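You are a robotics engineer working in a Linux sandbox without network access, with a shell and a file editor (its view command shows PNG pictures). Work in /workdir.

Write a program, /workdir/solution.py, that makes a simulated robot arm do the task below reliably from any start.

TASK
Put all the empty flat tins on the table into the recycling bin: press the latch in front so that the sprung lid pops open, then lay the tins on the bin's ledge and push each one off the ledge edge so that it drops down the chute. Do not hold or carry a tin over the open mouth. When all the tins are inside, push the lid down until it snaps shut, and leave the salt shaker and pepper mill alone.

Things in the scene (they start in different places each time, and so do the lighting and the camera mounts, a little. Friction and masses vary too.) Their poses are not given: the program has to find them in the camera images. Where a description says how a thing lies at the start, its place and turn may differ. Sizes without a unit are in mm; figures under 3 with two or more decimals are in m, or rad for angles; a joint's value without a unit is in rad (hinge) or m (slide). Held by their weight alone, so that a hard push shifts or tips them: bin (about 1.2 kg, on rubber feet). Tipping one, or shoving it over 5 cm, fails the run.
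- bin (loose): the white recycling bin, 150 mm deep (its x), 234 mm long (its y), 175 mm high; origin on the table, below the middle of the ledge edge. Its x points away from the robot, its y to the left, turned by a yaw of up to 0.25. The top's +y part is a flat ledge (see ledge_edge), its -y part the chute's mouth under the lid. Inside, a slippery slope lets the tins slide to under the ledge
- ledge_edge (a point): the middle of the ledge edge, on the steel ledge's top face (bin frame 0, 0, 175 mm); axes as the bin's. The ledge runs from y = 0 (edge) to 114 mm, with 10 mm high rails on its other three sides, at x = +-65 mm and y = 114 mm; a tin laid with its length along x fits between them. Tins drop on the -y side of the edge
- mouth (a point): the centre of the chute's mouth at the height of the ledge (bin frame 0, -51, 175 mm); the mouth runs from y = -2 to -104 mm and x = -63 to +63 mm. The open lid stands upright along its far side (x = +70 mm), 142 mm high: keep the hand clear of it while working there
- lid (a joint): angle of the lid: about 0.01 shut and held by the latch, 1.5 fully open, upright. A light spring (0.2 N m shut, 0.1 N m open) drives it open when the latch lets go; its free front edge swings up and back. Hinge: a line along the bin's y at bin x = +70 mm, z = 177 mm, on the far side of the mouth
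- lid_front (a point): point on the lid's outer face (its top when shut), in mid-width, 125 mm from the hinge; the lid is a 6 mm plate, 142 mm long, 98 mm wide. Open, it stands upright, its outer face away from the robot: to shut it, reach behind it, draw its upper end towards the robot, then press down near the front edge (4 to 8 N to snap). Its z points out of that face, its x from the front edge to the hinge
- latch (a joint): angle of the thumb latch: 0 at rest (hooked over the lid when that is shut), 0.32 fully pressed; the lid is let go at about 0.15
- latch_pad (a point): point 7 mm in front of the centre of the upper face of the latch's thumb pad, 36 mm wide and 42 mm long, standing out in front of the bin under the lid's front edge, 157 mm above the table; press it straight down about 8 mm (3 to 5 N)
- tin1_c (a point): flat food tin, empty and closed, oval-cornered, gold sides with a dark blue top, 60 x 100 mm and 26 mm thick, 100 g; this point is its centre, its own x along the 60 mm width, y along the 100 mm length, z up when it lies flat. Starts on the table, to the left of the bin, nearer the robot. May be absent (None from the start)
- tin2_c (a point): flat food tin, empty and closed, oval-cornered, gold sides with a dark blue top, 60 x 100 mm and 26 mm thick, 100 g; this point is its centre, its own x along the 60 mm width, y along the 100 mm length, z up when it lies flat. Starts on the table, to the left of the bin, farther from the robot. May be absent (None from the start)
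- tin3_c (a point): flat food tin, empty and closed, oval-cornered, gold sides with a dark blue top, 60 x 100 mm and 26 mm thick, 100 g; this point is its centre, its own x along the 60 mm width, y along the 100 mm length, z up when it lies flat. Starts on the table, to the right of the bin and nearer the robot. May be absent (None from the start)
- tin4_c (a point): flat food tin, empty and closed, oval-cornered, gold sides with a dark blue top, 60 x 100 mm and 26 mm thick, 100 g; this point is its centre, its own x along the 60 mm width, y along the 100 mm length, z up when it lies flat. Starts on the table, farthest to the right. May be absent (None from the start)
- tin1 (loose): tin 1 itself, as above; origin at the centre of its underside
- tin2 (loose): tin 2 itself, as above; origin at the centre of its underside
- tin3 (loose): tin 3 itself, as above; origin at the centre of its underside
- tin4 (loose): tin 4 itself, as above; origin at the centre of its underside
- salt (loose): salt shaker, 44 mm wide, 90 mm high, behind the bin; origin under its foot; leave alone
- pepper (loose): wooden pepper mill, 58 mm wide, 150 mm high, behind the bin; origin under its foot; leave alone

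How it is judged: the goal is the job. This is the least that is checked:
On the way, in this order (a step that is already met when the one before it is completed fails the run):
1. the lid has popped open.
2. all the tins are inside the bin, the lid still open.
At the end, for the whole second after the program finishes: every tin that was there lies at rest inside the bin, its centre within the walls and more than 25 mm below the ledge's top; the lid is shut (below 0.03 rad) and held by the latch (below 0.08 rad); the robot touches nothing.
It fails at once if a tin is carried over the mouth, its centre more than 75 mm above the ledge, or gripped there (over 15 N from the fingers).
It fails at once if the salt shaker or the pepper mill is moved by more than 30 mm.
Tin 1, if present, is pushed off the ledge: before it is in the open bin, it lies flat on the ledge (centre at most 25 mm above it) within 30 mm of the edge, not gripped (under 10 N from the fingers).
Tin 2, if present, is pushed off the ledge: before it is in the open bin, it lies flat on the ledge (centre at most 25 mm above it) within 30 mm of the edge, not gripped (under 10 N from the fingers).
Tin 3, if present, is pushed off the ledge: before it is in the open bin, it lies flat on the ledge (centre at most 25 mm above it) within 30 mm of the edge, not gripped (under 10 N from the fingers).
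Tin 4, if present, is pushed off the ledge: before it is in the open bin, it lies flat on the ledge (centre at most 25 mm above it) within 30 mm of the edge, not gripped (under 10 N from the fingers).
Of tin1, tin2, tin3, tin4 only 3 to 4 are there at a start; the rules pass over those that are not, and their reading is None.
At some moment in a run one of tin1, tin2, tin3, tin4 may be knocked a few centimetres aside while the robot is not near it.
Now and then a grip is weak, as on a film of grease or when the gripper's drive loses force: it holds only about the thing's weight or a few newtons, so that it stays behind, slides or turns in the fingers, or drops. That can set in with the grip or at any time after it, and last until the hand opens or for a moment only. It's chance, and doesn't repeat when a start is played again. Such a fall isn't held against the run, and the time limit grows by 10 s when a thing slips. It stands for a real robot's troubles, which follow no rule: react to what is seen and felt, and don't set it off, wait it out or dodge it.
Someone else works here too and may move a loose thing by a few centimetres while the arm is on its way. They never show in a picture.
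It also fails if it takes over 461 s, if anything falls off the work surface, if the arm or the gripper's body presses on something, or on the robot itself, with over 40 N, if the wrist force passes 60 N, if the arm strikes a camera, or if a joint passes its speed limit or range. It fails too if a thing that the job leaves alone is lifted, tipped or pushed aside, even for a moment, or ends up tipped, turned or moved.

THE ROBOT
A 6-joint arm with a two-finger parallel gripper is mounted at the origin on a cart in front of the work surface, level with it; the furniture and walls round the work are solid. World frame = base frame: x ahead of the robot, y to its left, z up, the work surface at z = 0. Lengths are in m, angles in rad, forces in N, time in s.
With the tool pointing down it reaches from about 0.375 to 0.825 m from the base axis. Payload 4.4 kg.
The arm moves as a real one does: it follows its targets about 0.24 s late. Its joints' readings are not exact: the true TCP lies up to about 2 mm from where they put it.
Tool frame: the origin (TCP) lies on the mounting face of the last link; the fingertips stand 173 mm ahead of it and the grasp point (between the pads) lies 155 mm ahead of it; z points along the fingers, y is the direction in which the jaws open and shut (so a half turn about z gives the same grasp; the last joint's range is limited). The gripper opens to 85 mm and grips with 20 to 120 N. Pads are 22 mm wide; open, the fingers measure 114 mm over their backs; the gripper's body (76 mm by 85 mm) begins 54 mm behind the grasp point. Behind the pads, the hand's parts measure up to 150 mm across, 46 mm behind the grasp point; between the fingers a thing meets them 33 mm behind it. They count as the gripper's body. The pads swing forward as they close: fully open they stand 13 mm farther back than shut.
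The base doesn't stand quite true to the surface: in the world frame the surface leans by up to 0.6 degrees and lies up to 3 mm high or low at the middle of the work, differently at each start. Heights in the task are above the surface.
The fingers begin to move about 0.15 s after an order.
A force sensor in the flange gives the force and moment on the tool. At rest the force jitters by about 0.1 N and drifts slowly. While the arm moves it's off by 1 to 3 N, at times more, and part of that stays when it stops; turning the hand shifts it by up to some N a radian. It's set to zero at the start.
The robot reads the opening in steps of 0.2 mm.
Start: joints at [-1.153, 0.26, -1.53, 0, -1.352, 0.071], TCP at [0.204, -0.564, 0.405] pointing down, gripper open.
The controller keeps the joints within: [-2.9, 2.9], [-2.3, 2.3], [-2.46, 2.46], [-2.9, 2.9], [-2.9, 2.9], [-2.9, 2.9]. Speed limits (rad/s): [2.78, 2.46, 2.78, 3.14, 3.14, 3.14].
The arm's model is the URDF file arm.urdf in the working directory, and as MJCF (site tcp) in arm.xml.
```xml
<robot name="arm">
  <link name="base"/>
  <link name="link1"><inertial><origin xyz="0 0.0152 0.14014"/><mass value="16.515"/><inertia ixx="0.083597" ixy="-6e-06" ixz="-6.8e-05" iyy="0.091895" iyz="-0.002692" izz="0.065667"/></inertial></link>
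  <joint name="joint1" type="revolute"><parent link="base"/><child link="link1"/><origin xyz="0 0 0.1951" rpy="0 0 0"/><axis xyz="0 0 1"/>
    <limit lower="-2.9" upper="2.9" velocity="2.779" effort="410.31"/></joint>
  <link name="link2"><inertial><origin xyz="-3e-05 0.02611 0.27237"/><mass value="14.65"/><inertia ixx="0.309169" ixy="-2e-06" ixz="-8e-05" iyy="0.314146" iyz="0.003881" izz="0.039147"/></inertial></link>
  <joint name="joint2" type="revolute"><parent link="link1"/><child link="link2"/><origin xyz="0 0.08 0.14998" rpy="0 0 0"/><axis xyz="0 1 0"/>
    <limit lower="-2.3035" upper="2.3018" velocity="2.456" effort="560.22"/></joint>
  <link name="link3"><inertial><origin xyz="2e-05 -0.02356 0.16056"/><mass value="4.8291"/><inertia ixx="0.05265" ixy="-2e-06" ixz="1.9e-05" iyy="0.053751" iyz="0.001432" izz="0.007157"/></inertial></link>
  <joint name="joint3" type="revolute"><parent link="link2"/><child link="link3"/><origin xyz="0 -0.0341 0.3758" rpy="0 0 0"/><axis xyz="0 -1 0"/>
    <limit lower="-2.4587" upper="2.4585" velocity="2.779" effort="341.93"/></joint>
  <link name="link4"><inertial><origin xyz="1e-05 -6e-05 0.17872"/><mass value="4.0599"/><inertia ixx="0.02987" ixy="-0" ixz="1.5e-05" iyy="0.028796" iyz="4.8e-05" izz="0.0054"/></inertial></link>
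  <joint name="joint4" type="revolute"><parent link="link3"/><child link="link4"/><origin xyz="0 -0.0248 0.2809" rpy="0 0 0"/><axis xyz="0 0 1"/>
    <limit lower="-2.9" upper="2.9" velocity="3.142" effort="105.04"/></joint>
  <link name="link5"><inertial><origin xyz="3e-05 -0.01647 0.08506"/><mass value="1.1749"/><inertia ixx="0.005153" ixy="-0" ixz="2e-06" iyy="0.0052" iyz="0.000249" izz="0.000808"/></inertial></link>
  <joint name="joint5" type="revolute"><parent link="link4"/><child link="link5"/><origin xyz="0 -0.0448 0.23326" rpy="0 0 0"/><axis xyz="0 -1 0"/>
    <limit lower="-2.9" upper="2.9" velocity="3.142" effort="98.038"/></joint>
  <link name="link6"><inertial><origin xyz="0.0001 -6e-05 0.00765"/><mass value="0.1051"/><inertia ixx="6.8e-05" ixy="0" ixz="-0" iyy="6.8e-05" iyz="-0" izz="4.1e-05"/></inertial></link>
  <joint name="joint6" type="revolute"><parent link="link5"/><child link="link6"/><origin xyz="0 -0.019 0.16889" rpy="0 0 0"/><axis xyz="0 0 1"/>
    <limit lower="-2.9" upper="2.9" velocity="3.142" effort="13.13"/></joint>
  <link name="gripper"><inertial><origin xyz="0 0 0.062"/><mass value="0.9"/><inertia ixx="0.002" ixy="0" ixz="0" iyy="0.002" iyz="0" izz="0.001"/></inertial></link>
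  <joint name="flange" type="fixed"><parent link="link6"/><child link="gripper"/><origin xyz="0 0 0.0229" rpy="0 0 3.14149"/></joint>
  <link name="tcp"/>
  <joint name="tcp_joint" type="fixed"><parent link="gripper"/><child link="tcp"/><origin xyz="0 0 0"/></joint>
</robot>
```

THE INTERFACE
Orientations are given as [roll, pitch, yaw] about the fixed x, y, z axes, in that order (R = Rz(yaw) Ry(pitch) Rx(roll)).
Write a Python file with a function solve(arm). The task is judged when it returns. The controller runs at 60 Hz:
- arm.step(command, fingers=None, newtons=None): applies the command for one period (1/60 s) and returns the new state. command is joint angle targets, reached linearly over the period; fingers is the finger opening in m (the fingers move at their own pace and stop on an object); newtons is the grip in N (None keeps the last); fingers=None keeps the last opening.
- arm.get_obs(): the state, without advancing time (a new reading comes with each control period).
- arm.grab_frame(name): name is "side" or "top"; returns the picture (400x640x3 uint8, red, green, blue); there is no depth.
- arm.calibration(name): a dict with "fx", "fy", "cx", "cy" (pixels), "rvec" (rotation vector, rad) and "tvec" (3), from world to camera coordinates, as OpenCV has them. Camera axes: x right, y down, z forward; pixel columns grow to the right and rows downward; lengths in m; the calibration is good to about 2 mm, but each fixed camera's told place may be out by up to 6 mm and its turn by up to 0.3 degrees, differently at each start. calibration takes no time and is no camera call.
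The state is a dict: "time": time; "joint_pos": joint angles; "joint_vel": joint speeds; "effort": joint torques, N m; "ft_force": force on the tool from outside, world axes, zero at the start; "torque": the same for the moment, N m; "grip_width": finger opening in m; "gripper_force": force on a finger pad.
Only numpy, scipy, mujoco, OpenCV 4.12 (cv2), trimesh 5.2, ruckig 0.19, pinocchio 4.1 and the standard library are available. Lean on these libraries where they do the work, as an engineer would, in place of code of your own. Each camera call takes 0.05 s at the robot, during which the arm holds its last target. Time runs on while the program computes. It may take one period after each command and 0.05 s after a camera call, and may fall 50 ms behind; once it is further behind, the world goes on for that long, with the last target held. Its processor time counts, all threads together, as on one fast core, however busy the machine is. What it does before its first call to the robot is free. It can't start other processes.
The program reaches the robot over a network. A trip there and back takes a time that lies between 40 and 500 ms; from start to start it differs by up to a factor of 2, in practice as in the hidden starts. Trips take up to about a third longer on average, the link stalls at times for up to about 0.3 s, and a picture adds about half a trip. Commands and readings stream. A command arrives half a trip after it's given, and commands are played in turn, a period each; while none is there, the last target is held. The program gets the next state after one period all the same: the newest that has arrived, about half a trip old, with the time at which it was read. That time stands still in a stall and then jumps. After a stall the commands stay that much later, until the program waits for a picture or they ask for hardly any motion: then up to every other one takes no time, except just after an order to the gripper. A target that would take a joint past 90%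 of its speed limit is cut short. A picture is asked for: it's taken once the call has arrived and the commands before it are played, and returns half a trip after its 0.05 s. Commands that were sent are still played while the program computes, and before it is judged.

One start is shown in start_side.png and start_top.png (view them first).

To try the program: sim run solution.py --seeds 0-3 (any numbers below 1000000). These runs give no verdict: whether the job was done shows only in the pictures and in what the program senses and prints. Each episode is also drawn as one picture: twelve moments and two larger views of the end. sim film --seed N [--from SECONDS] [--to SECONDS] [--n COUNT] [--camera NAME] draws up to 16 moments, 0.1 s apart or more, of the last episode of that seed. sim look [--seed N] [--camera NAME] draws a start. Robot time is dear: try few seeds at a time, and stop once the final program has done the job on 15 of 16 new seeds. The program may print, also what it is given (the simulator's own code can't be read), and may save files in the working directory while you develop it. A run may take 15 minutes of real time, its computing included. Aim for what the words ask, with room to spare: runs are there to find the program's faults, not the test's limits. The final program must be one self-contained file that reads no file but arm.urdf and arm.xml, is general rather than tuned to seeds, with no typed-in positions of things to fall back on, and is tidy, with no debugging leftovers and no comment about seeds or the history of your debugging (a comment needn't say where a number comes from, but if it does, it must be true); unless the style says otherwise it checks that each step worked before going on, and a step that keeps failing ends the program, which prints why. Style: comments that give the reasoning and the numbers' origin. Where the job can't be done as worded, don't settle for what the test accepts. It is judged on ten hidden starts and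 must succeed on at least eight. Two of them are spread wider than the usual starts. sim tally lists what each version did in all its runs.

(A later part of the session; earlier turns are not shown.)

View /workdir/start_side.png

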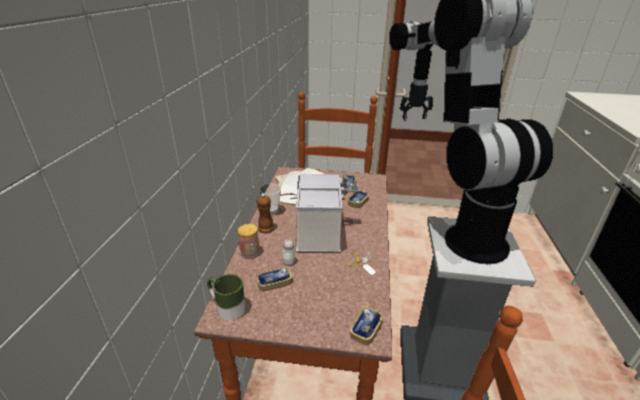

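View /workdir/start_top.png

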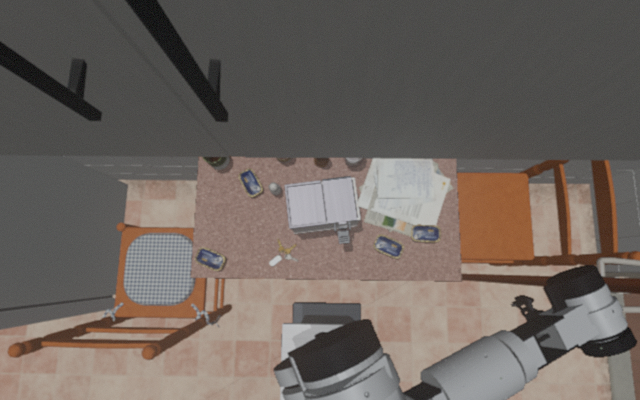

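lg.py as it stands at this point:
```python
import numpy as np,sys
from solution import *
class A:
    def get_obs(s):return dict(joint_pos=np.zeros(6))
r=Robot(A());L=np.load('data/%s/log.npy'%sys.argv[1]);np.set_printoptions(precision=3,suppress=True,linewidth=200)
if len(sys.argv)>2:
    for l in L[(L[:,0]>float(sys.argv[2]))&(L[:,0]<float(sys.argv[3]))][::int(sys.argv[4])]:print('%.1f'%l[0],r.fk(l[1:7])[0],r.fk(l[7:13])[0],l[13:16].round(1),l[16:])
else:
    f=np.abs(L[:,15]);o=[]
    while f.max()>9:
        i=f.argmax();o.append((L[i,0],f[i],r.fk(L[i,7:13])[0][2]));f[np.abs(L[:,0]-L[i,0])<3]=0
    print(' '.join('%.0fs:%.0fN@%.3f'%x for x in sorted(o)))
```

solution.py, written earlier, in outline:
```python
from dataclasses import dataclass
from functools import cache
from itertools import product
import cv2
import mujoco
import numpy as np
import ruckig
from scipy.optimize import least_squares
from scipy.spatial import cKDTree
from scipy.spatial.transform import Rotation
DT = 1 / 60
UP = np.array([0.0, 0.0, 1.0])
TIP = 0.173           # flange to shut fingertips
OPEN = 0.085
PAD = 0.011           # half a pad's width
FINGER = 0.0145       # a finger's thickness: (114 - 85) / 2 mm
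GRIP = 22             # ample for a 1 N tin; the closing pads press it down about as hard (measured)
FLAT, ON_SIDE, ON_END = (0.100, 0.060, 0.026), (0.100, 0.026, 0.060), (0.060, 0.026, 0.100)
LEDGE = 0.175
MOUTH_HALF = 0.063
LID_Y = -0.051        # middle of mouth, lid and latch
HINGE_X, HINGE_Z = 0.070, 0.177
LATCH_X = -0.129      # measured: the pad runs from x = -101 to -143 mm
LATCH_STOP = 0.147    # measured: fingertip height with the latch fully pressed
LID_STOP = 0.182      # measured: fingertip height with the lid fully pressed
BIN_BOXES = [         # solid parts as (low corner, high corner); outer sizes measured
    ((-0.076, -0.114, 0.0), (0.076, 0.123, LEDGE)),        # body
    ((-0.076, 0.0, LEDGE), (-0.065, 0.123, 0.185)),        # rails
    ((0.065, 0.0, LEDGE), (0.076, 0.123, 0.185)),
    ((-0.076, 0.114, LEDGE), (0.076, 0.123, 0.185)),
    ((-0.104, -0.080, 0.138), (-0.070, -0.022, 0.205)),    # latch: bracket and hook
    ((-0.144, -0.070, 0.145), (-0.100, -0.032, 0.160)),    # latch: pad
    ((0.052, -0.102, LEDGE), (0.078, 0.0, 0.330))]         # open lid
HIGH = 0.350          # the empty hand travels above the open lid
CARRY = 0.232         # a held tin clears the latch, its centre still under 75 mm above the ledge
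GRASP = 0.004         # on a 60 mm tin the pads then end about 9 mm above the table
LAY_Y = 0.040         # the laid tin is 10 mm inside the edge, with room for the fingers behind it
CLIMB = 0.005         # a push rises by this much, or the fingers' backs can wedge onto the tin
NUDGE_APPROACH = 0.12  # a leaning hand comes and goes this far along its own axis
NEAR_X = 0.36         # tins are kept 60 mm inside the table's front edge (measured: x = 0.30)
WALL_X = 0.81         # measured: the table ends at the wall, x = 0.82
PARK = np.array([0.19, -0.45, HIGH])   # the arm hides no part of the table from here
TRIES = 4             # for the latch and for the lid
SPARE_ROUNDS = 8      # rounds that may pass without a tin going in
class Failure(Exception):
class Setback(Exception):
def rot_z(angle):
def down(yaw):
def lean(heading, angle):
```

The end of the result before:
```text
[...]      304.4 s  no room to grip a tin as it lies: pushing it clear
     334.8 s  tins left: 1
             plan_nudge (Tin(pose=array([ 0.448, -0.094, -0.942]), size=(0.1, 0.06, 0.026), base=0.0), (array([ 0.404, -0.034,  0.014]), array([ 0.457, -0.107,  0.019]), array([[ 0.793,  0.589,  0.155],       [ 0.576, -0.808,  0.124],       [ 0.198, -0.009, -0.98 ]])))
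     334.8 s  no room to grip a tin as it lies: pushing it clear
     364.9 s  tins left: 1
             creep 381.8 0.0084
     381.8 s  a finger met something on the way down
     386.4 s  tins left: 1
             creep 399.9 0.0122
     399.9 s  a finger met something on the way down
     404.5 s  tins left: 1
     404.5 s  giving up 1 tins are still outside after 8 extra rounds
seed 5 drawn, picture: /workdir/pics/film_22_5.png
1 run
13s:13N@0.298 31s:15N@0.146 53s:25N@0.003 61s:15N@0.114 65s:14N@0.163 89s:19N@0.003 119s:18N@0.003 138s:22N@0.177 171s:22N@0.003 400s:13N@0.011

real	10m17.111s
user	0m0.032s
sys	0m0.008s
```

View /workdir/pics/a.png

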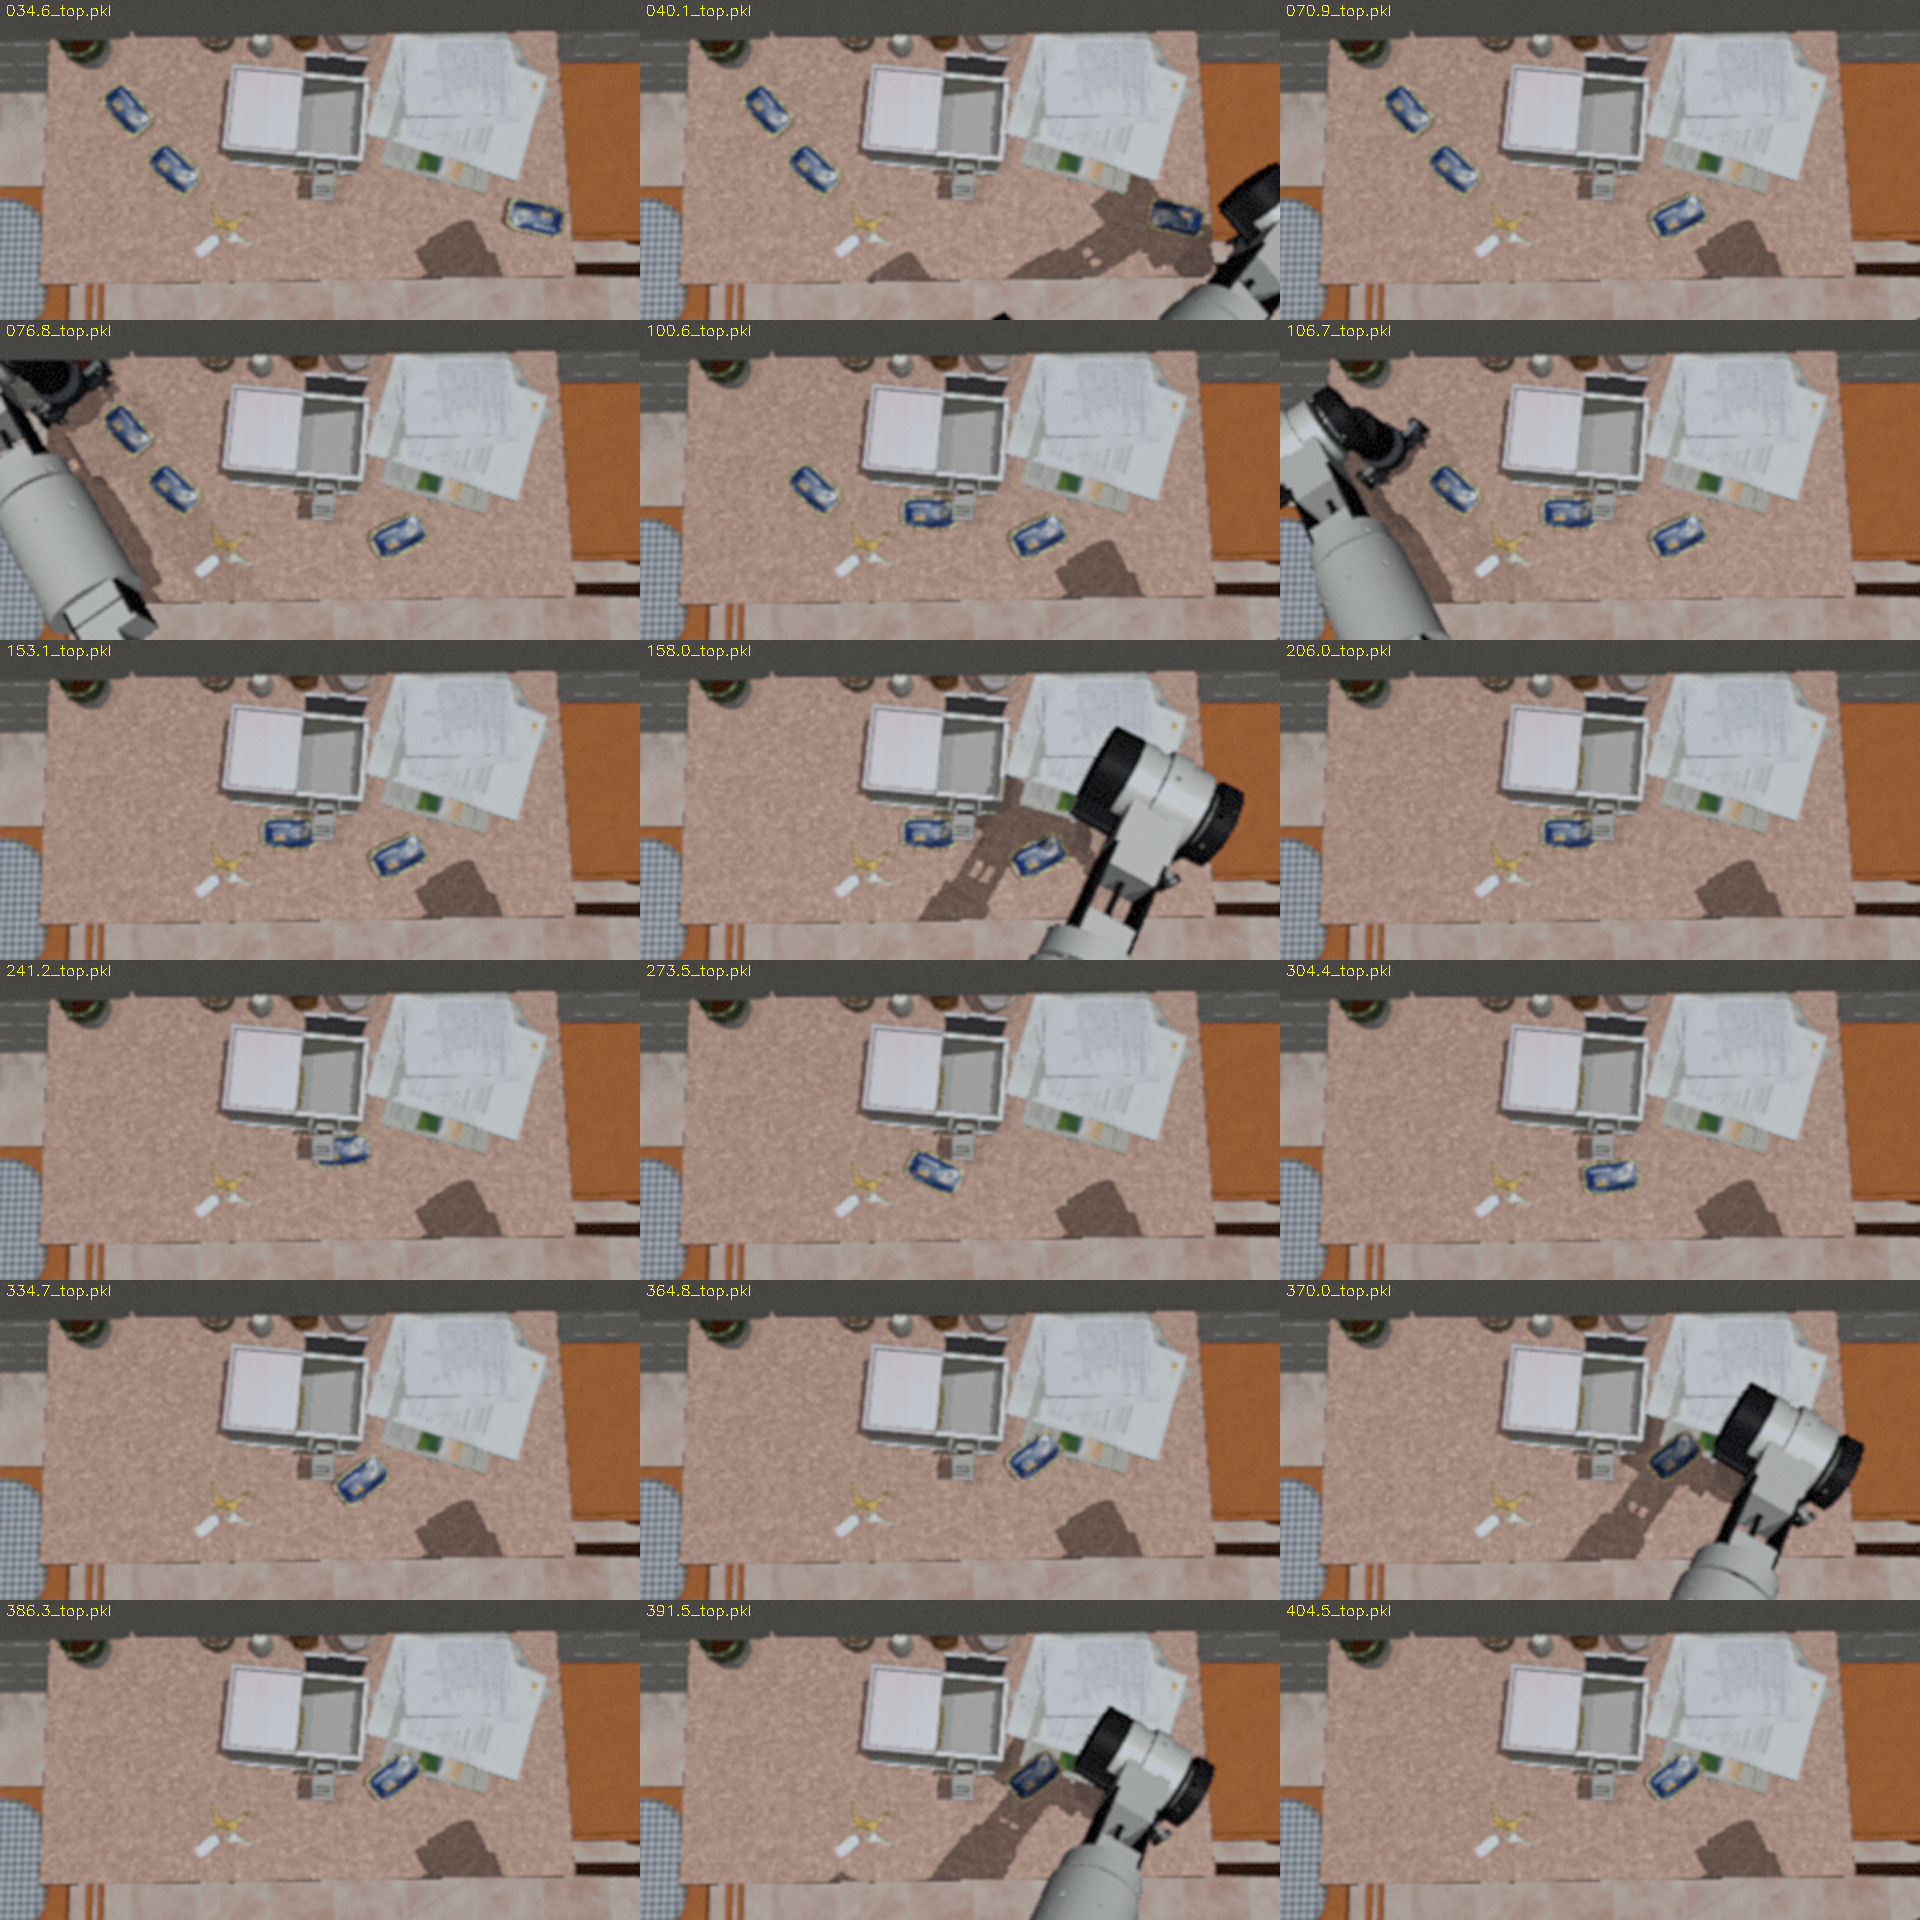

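```bash
cd /workdir; python lg.py r26605 378 383 15; python lg.py r26605 396 401 15; python - <<'E'
from solution import *
import pickle,glob
np.set_printoptions(precision=3,suppress=True)
def ld(f):
    d=pickle.load(open('data/r26605/'+f,'rb'));c=Camera.__new__(Camera);c.__dict__=d['cam'];return d,c,d['im'].astype('f4')
class A:
    def get_obs(s):return dict(joint_pos=np.zeros(6))
r=Robot(A());first=ld('034.6_top.pkl')[2];L=np.load('data/r26605/log.npy')
for f,t in(('364.8_top.pkl',381.7),('386.3_top.pkl',399.8),('404.5_top.pkl',399.8)):
    d,c,im=ld(f);b=find_bin(c,im);tin=find_tins(c,im,first,b)[0];print(b,tin,to_local(b,tin.centre))
    l=L[np.searchsorted(L[:,0],t)];q=l[7:13];p,R=r.fk(q);H=p+hand_points(round(l[16],3))@R.T;ce,ra=r.spheres(q)
    print(to_local(tin.pose,p),l[16],[round(box_distance(H,b,*x).min(),3) for x in BIN_BOXES],[round((box_distance(ce,b,*x)-ra).min(),3) for x in BIN_BOXES])
E
sim film --seed 5 --from 396 --to 400 --n 4 --camera side
```

```text
378.0 [ 0.498 -0.165  0.014] [ 0.498 -0.165  0.015] [-1.1 -0.7 -0.4] [0.076 0.   ]
378.3 [ 0.498 -0.165  0.014] [ 0.498 -0.165  0.015] [-0.8 -0.  -0.8] [0.076 0.   ]
378.5 [ 0.498 -0.165  0.013] [ 0.498 -0.165  0.014] [-1.1 -0.8 -0.7] [0.076 0.   ]
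378.8 [ 0.498 -0.165  0.013] [ 0.498 -0.165  0.014] [-1.1 -1.  -0.1] [0.076 0.005]
379.0 [ 0.498 -0.165  0.012] [ 0.498 -0.165  0.013] [-1.4 -0.7 -0.1] [0.076 0.012]
379.3 [ 0.498 -0.165  0.012] [ 0.499 -0.165  0.013] [-1.4 -0.5 -0.4] [0.076 0.178]
379.5 [ 0.498 -0.165  0.011] [ 0.498 -0.165  0.013] [-1.1 -0.4  0.2] [0.076 0.18 ]
379.8 [ 0.498 -0.165  0.011] [ 0.498 -0.165  0.012] [-1.9 -0.3  1.6] [0.076 0.625]
380.0 [ 0.498 -0.165  0.01 ] [ 0.498 -0.165  0.011] [-1.4 -1.3  0.4] [0.076 0.222]
380.3 [ 0.498 -0.165  0.01 ] [ 0.497 -0.165  0.01 ] [-1.4 -0.7 -0.1] [0.076 0.051]
380.5 [ 0.498 -0.165  0.009] [ 0.497 -0.165  0.01 ] [-1.5 -0.8  0.4] [0.076 0.079]
380.8 [ 0.498 -0.165  0.009] [ 0.497 -0.165  0.009] [-1.8 -0.6  0.4] [0.076 0.115]
381.0 [ 0.498 -0.165  0.008] [ 0.497 -0.165  0.009] [-1.8 -0.9  0.8] [0.076 0.173]
381.3 [ 0.498 -0.165  0.008] [ 0.498 -0.165  0.008] [-1.9 -0.8  1.3] [0.076 0.399]
381.5 [ 0.498 -0.165  0.007] [ 0.498 -0.165  0.008] [-2.4 -0.4  2.7] [0.076 1.253]
381.8 [ 0.498 -0.165  0.013] [ 0.498 -0.165  0.008] [-2.9  0.9  4.6] [0.076 2.26 ]
382.0 [ 0.498 -0.165  0.023] [ 0.498 -0.165  0.007] [-3.1  0.7  6.4] [0.076 3.185]
382.3 [ 0.498 -0.165  0.068] [ 0.497 -0.165  0.008] [ 0.5 -0.   1.4] [0.076 0.611]
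382.5 [ 0.498 -0.165  0.142] [ 0.493 -0.164  0.023] [-1.3 -0.2 -1.7] [0.076 0.   ]
382.8 [ 0.498 -0.165  0.217] [ 0.496 -0.164  0.073] [-2.  -0.6 -0. ] [0.076 0.   ]
396.0 [ 0.504 -0.174  0.018] [ 0.504 -0.174  0.019] [-2.1 -0.4 -0.4] [0.085 0.   ]
396.3 [ 0.504 -0.174  0.017] [ 0.504 -0.175  0.019] [-1.1 -0.5 -0.5] [0.085 0.   ]
396.5 [ 0.504 -0.174  0.017] [ 0.505 -0.175  0.019] [-1.2 -0.9 -0.2] [0.085 0.   ]
396.8 [ 0.504 -0.174  0.016] [ 0.504 -0.175  0.018] [ 0.1 -0.6 -0.4] [0.085 0.   ]
397.0 [ 0.504 -0.174  0.016] [ 0.504 -0.174  0.016] [-0.9 -0.7  0.1] [0.085 0.   ]
397.3 [ 0.504 -0.174  0.015] [ 0.504 -0.174  0.016] [-1.  -0.5 -0.2] [0.085 0.   ]
397.5 [ 0.504 -0.174  0.015] [ 0.504 -0.175  0.016] [-0.8 -1.  -0.4] [0.085 0.   ]
397.8 [ 0.504 -0.174  0.014] [ 0.504 -0.174  0.015] [-1.  -0.6  0.1] [0.085 0.   ]
398.0 [ 0.504 -0.174  0.014] [ 0.504 -0.175  0.015] [-0.6 -0.8 -0.5] [0.085 0.   ]
398.3 [ 0.504 -0.174  0.013] [ 0.504 -0.175  0.014] [-0.7 -1.1  0.2] [0.085 0.   ]
398.5 [ 0.504 -0.174  0.013] [ 0.504 -0.175  0.014] [-0.8 -1.1 -0.1] [0.085 0.   ]
398.8 [ 0.504 -0.174  0.012] [ 0.504 -0.175  0.013] [-0.6 -0.7 -0.3] [0.085 0.   ]
399.0 [ 0.504 -0.174  0.012] [ 0.504 -0.175  0.013] [-0.6 -0.6 -0.5] [0.085 0.   ]
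399.3 [ 0.504 -0.174  0.011] [ 0.504 -0.175  0.013] [-0.9 -0.7  0. ] [0.085 0.   ]
399.5 [ 0.504 -0.174  0.011] [ 0.504 -0.175  0.012] [-0.6 -0.5  0.5] [0.085 0.   ]
399.8 [ 0.504 -0.174  0.01 ] [ 0.504 -0.175  0.012] [-0.2 -1.1  1.4] [0.085 0.489]
400.0 [ 0.504 -0.174  0.02 ] [ 0.505 -0.175  0.011] [-2.4  0.5 10.3] [0.085 5.019]
400.3 [ 0.504 -0.174  0.042] [ 0.504 -0.175  0.011] [-1.9  0.3 13. ] [0.085 6.336]
400.5 [ 0.504 -0.174  0.105] [ 0.502 -0.174  0.015] [-1.5 -0.6 -1.4] [0.085 0.   ]
400.8 [ 0.504 -0.174  0.18 ] [ 0.501 -0.174  0.046] [-0.6 -1.6 -2. ] [0.085 0.   ]
[ 0.582  0.017 -0.112] Tin(pose=array([ 0.491, -0.155, -0.962]), size=(0.1, 0.06, 0.026), base=0.0) [-0.071 -0.181  0.   ]
[ 0.012 -0.     0.008] 0.07595 [np.float64(0.019), np.float64(0.149), np.float64(0.17), np.float64(0.255), np.float64(0.068), np.float64(0.083), np.float64(0.098)] [np.float64(0.037), np.float64(0.142), np.float64(0.171), np.float64(0.204), np.float64(0.065), np.float64(0.088), np.float64(0.049)]
[ 0.582  0.017 -0.112] Tin(pose=array([ 0.49 , -0.155, -0.942]), size=(0.1, 0.06, 0.026), base=0.0) [-0.072 -0.182  0.   ]
[ 0.024 -0.     0.012] 0.085015 [np.float64(0.024), np.float64(0.158), np.float64(0.169), np.float64(0.26), np.float64(0.078), np.float64(0.094), np.float64(0.092)] [np.float64(0.046), np.float64(0.15), np.float64(0.172), np.float64(0.213), np.float64(0.075), np.float64(0.1), np.float64(0.042)]
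[ 0.582  0.017 -0.112] Tin(pose=array([ 0.49 , -0.155, -0.942]), size=(0.1, 0.06, 0.026), base=0.0) [-0.072 -0.181  0.   ]
[ 0.025 -0.     0.012] 0.085015 [np.float64(0.024), np.float64(0.158), np.float64(0.169), np.float64(0.26), np.float64(0.078), np.float64(0.094), np.float64(0.092)] [np.float64(0.046), np.float64(0.15), np.float64(0.172), np.float64(0.213), np.float64(0.075), np.float64(0.1), np.float64(0.042)]
picture: /workdir/pics/part_0_5.png
```

View /workdir/pics/part_0_5.png

```bash
cd /workdir; python - <<'E'
from solution import *
import pickle,glob
def ld(f):
    d=pickle.load(open(f,'rb'));c=Camera.__new__(Camera);c.__dict__=d['cam'];return d,c,d['im'].astype('f4')
first=ld('data/r26605/034.6_top.pkl')[2];r=[]
fs=sorted(glob.glob('data/r26605/3[6-9]*')+glob.glob('data/r26605/40*'));print(fs)
d,c,im=ld('data/r26605/364.8_top.pkl');b=find_bin(c,im);tin=find_tins(c,im,first,b)[0]
for f in fs[:8]:
    d,c,im=ld(f);u=c.project(tin.centre);m=cv2.resize(cv2.getRectSubPix(im,(60,60),tuple(u)),None,fx=8,fy=8,interpolation=2)
    for p in (c.project(tin.rim())-u+30)*8:cv2.circle(m,tuple(p.astype(int)),1,(255,0,0))
    r.append(m)
cv2.imwrite('pics/a.png',np.vstack([np.hstack(r[:4]),np.hstack(r[4:8])]).clip(0,255).astype('u1')[...,::-1])
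E
sim film --seed 5 --from 399.6 --to 399.7 --n 1 --camera top
```

View /workdir/pics/a.png

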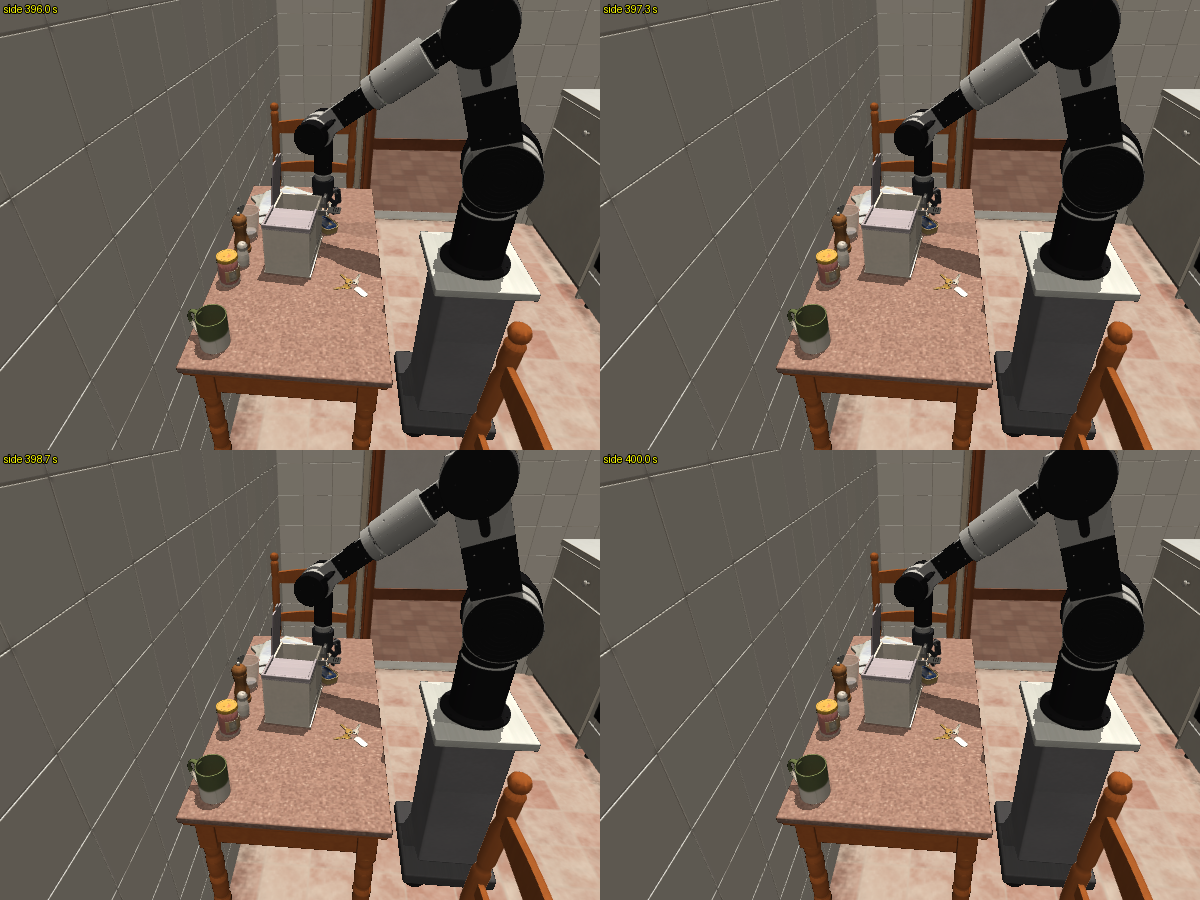

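```text
['data/r26605/364.8_top.pkl', 'data/r26605/365.3_side.pkl', 'data/r26605/370.0_top.pkl', 'data/r26605/386.3_top.pkl', 'data/r26605/386.8_side.pkl', 'data/r26605/391.5_top.pkl', 'data/r26605/404.5_top.pkl', 'data/r26605/404.9_side.pkl']
picture: /workdir/pics/part_1_5.png
```

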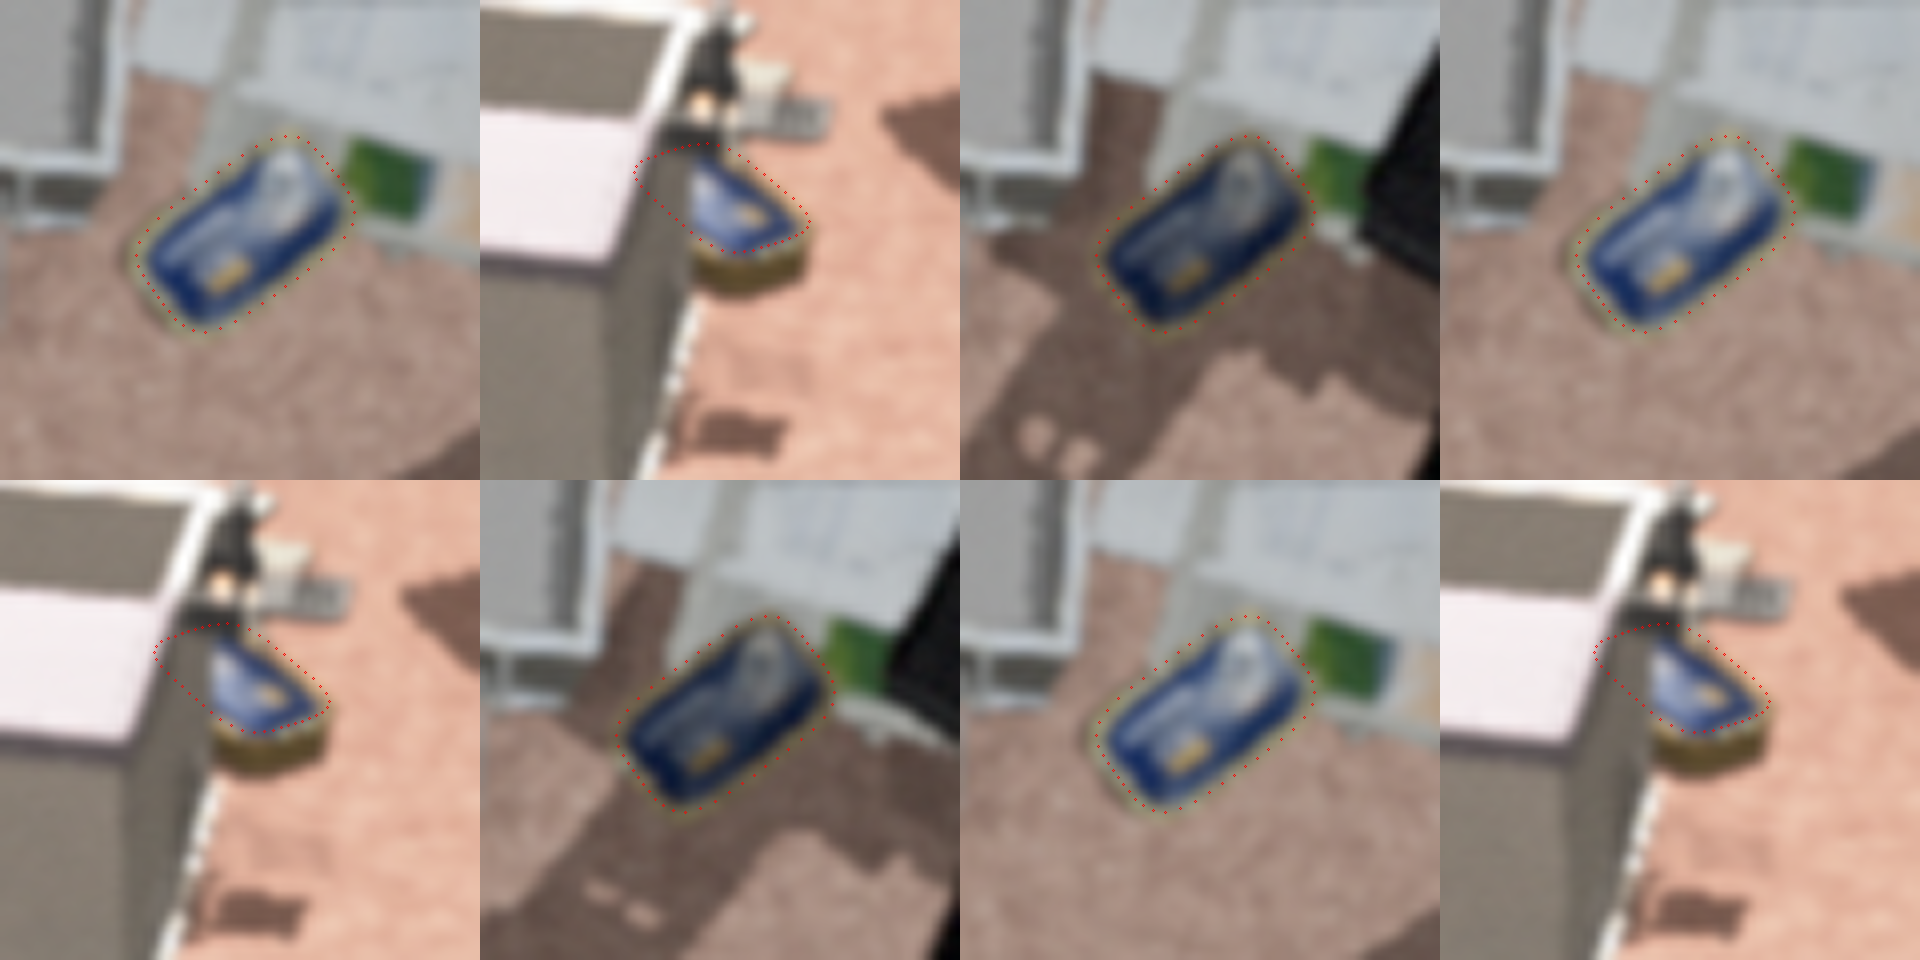

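```bash
cd /workdir; sim film --seed 5 --from 399.8 --to 399.9 --n 1 --camera side; python - <<'E'
from solution import *
import pickle,glob
np.set_printoptions(precision=3,suppress=True)
class A:
    def get_obs(s):return dict(joint_pos=np.zeros(6))
r=Robot(A());L=np.load('data/r26605/log.npy')
d=pickle.load(open('data/r26605/404.5_top.pkl','rb'));c=Camera.__new__(Camera);c.__dict__=d['cam'];m=cv2.resize(d['im'][150:260,330:470],None,fx=7,fy=7,interpolation=2)
for t in(381.7,399.8):
    l=L[np.searchsorted(L[:,0],t)];p,R=r.fk(l[7:13]);print(p,np.arctan2(R[1,0],R[0,0]));H=p+hand_points(round(l[16],3))@R.T
    for u in c.project(H[H[:,2]<.03]):cv2.circle(m,tuple(((u-[330,150]+.5)*7).astype(int)),2,(255,0,0) if t<390 else (0,255,0),-1)
fs=sorted(glob.glob('pics/part_*_5.png'));print(fs);a=cv2.imread(fs[-1]);print(a.shape);s=a.shape[1]/600
b=cv2.resize(a[int(160*s):int(250*s),int(270*s):int(370*s)],(850,770),interpolation=2)
cv2.imwrite('pics/a.png',np.hstack([m[...,::-1],b]))
E
```

View /workdir/pics/a.png

```text
picture: /workdir/pics/part_2_5.png
[ 0.498 -0.165  0.008] -0.9613018058074829
[ 0.504 -0.175  0.012] -0.9413150777558293
['pics/part_0_5.png', 'pics/part_1_5.png', 'pics/part_2_5.png']
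(450, 1200, 3)
```

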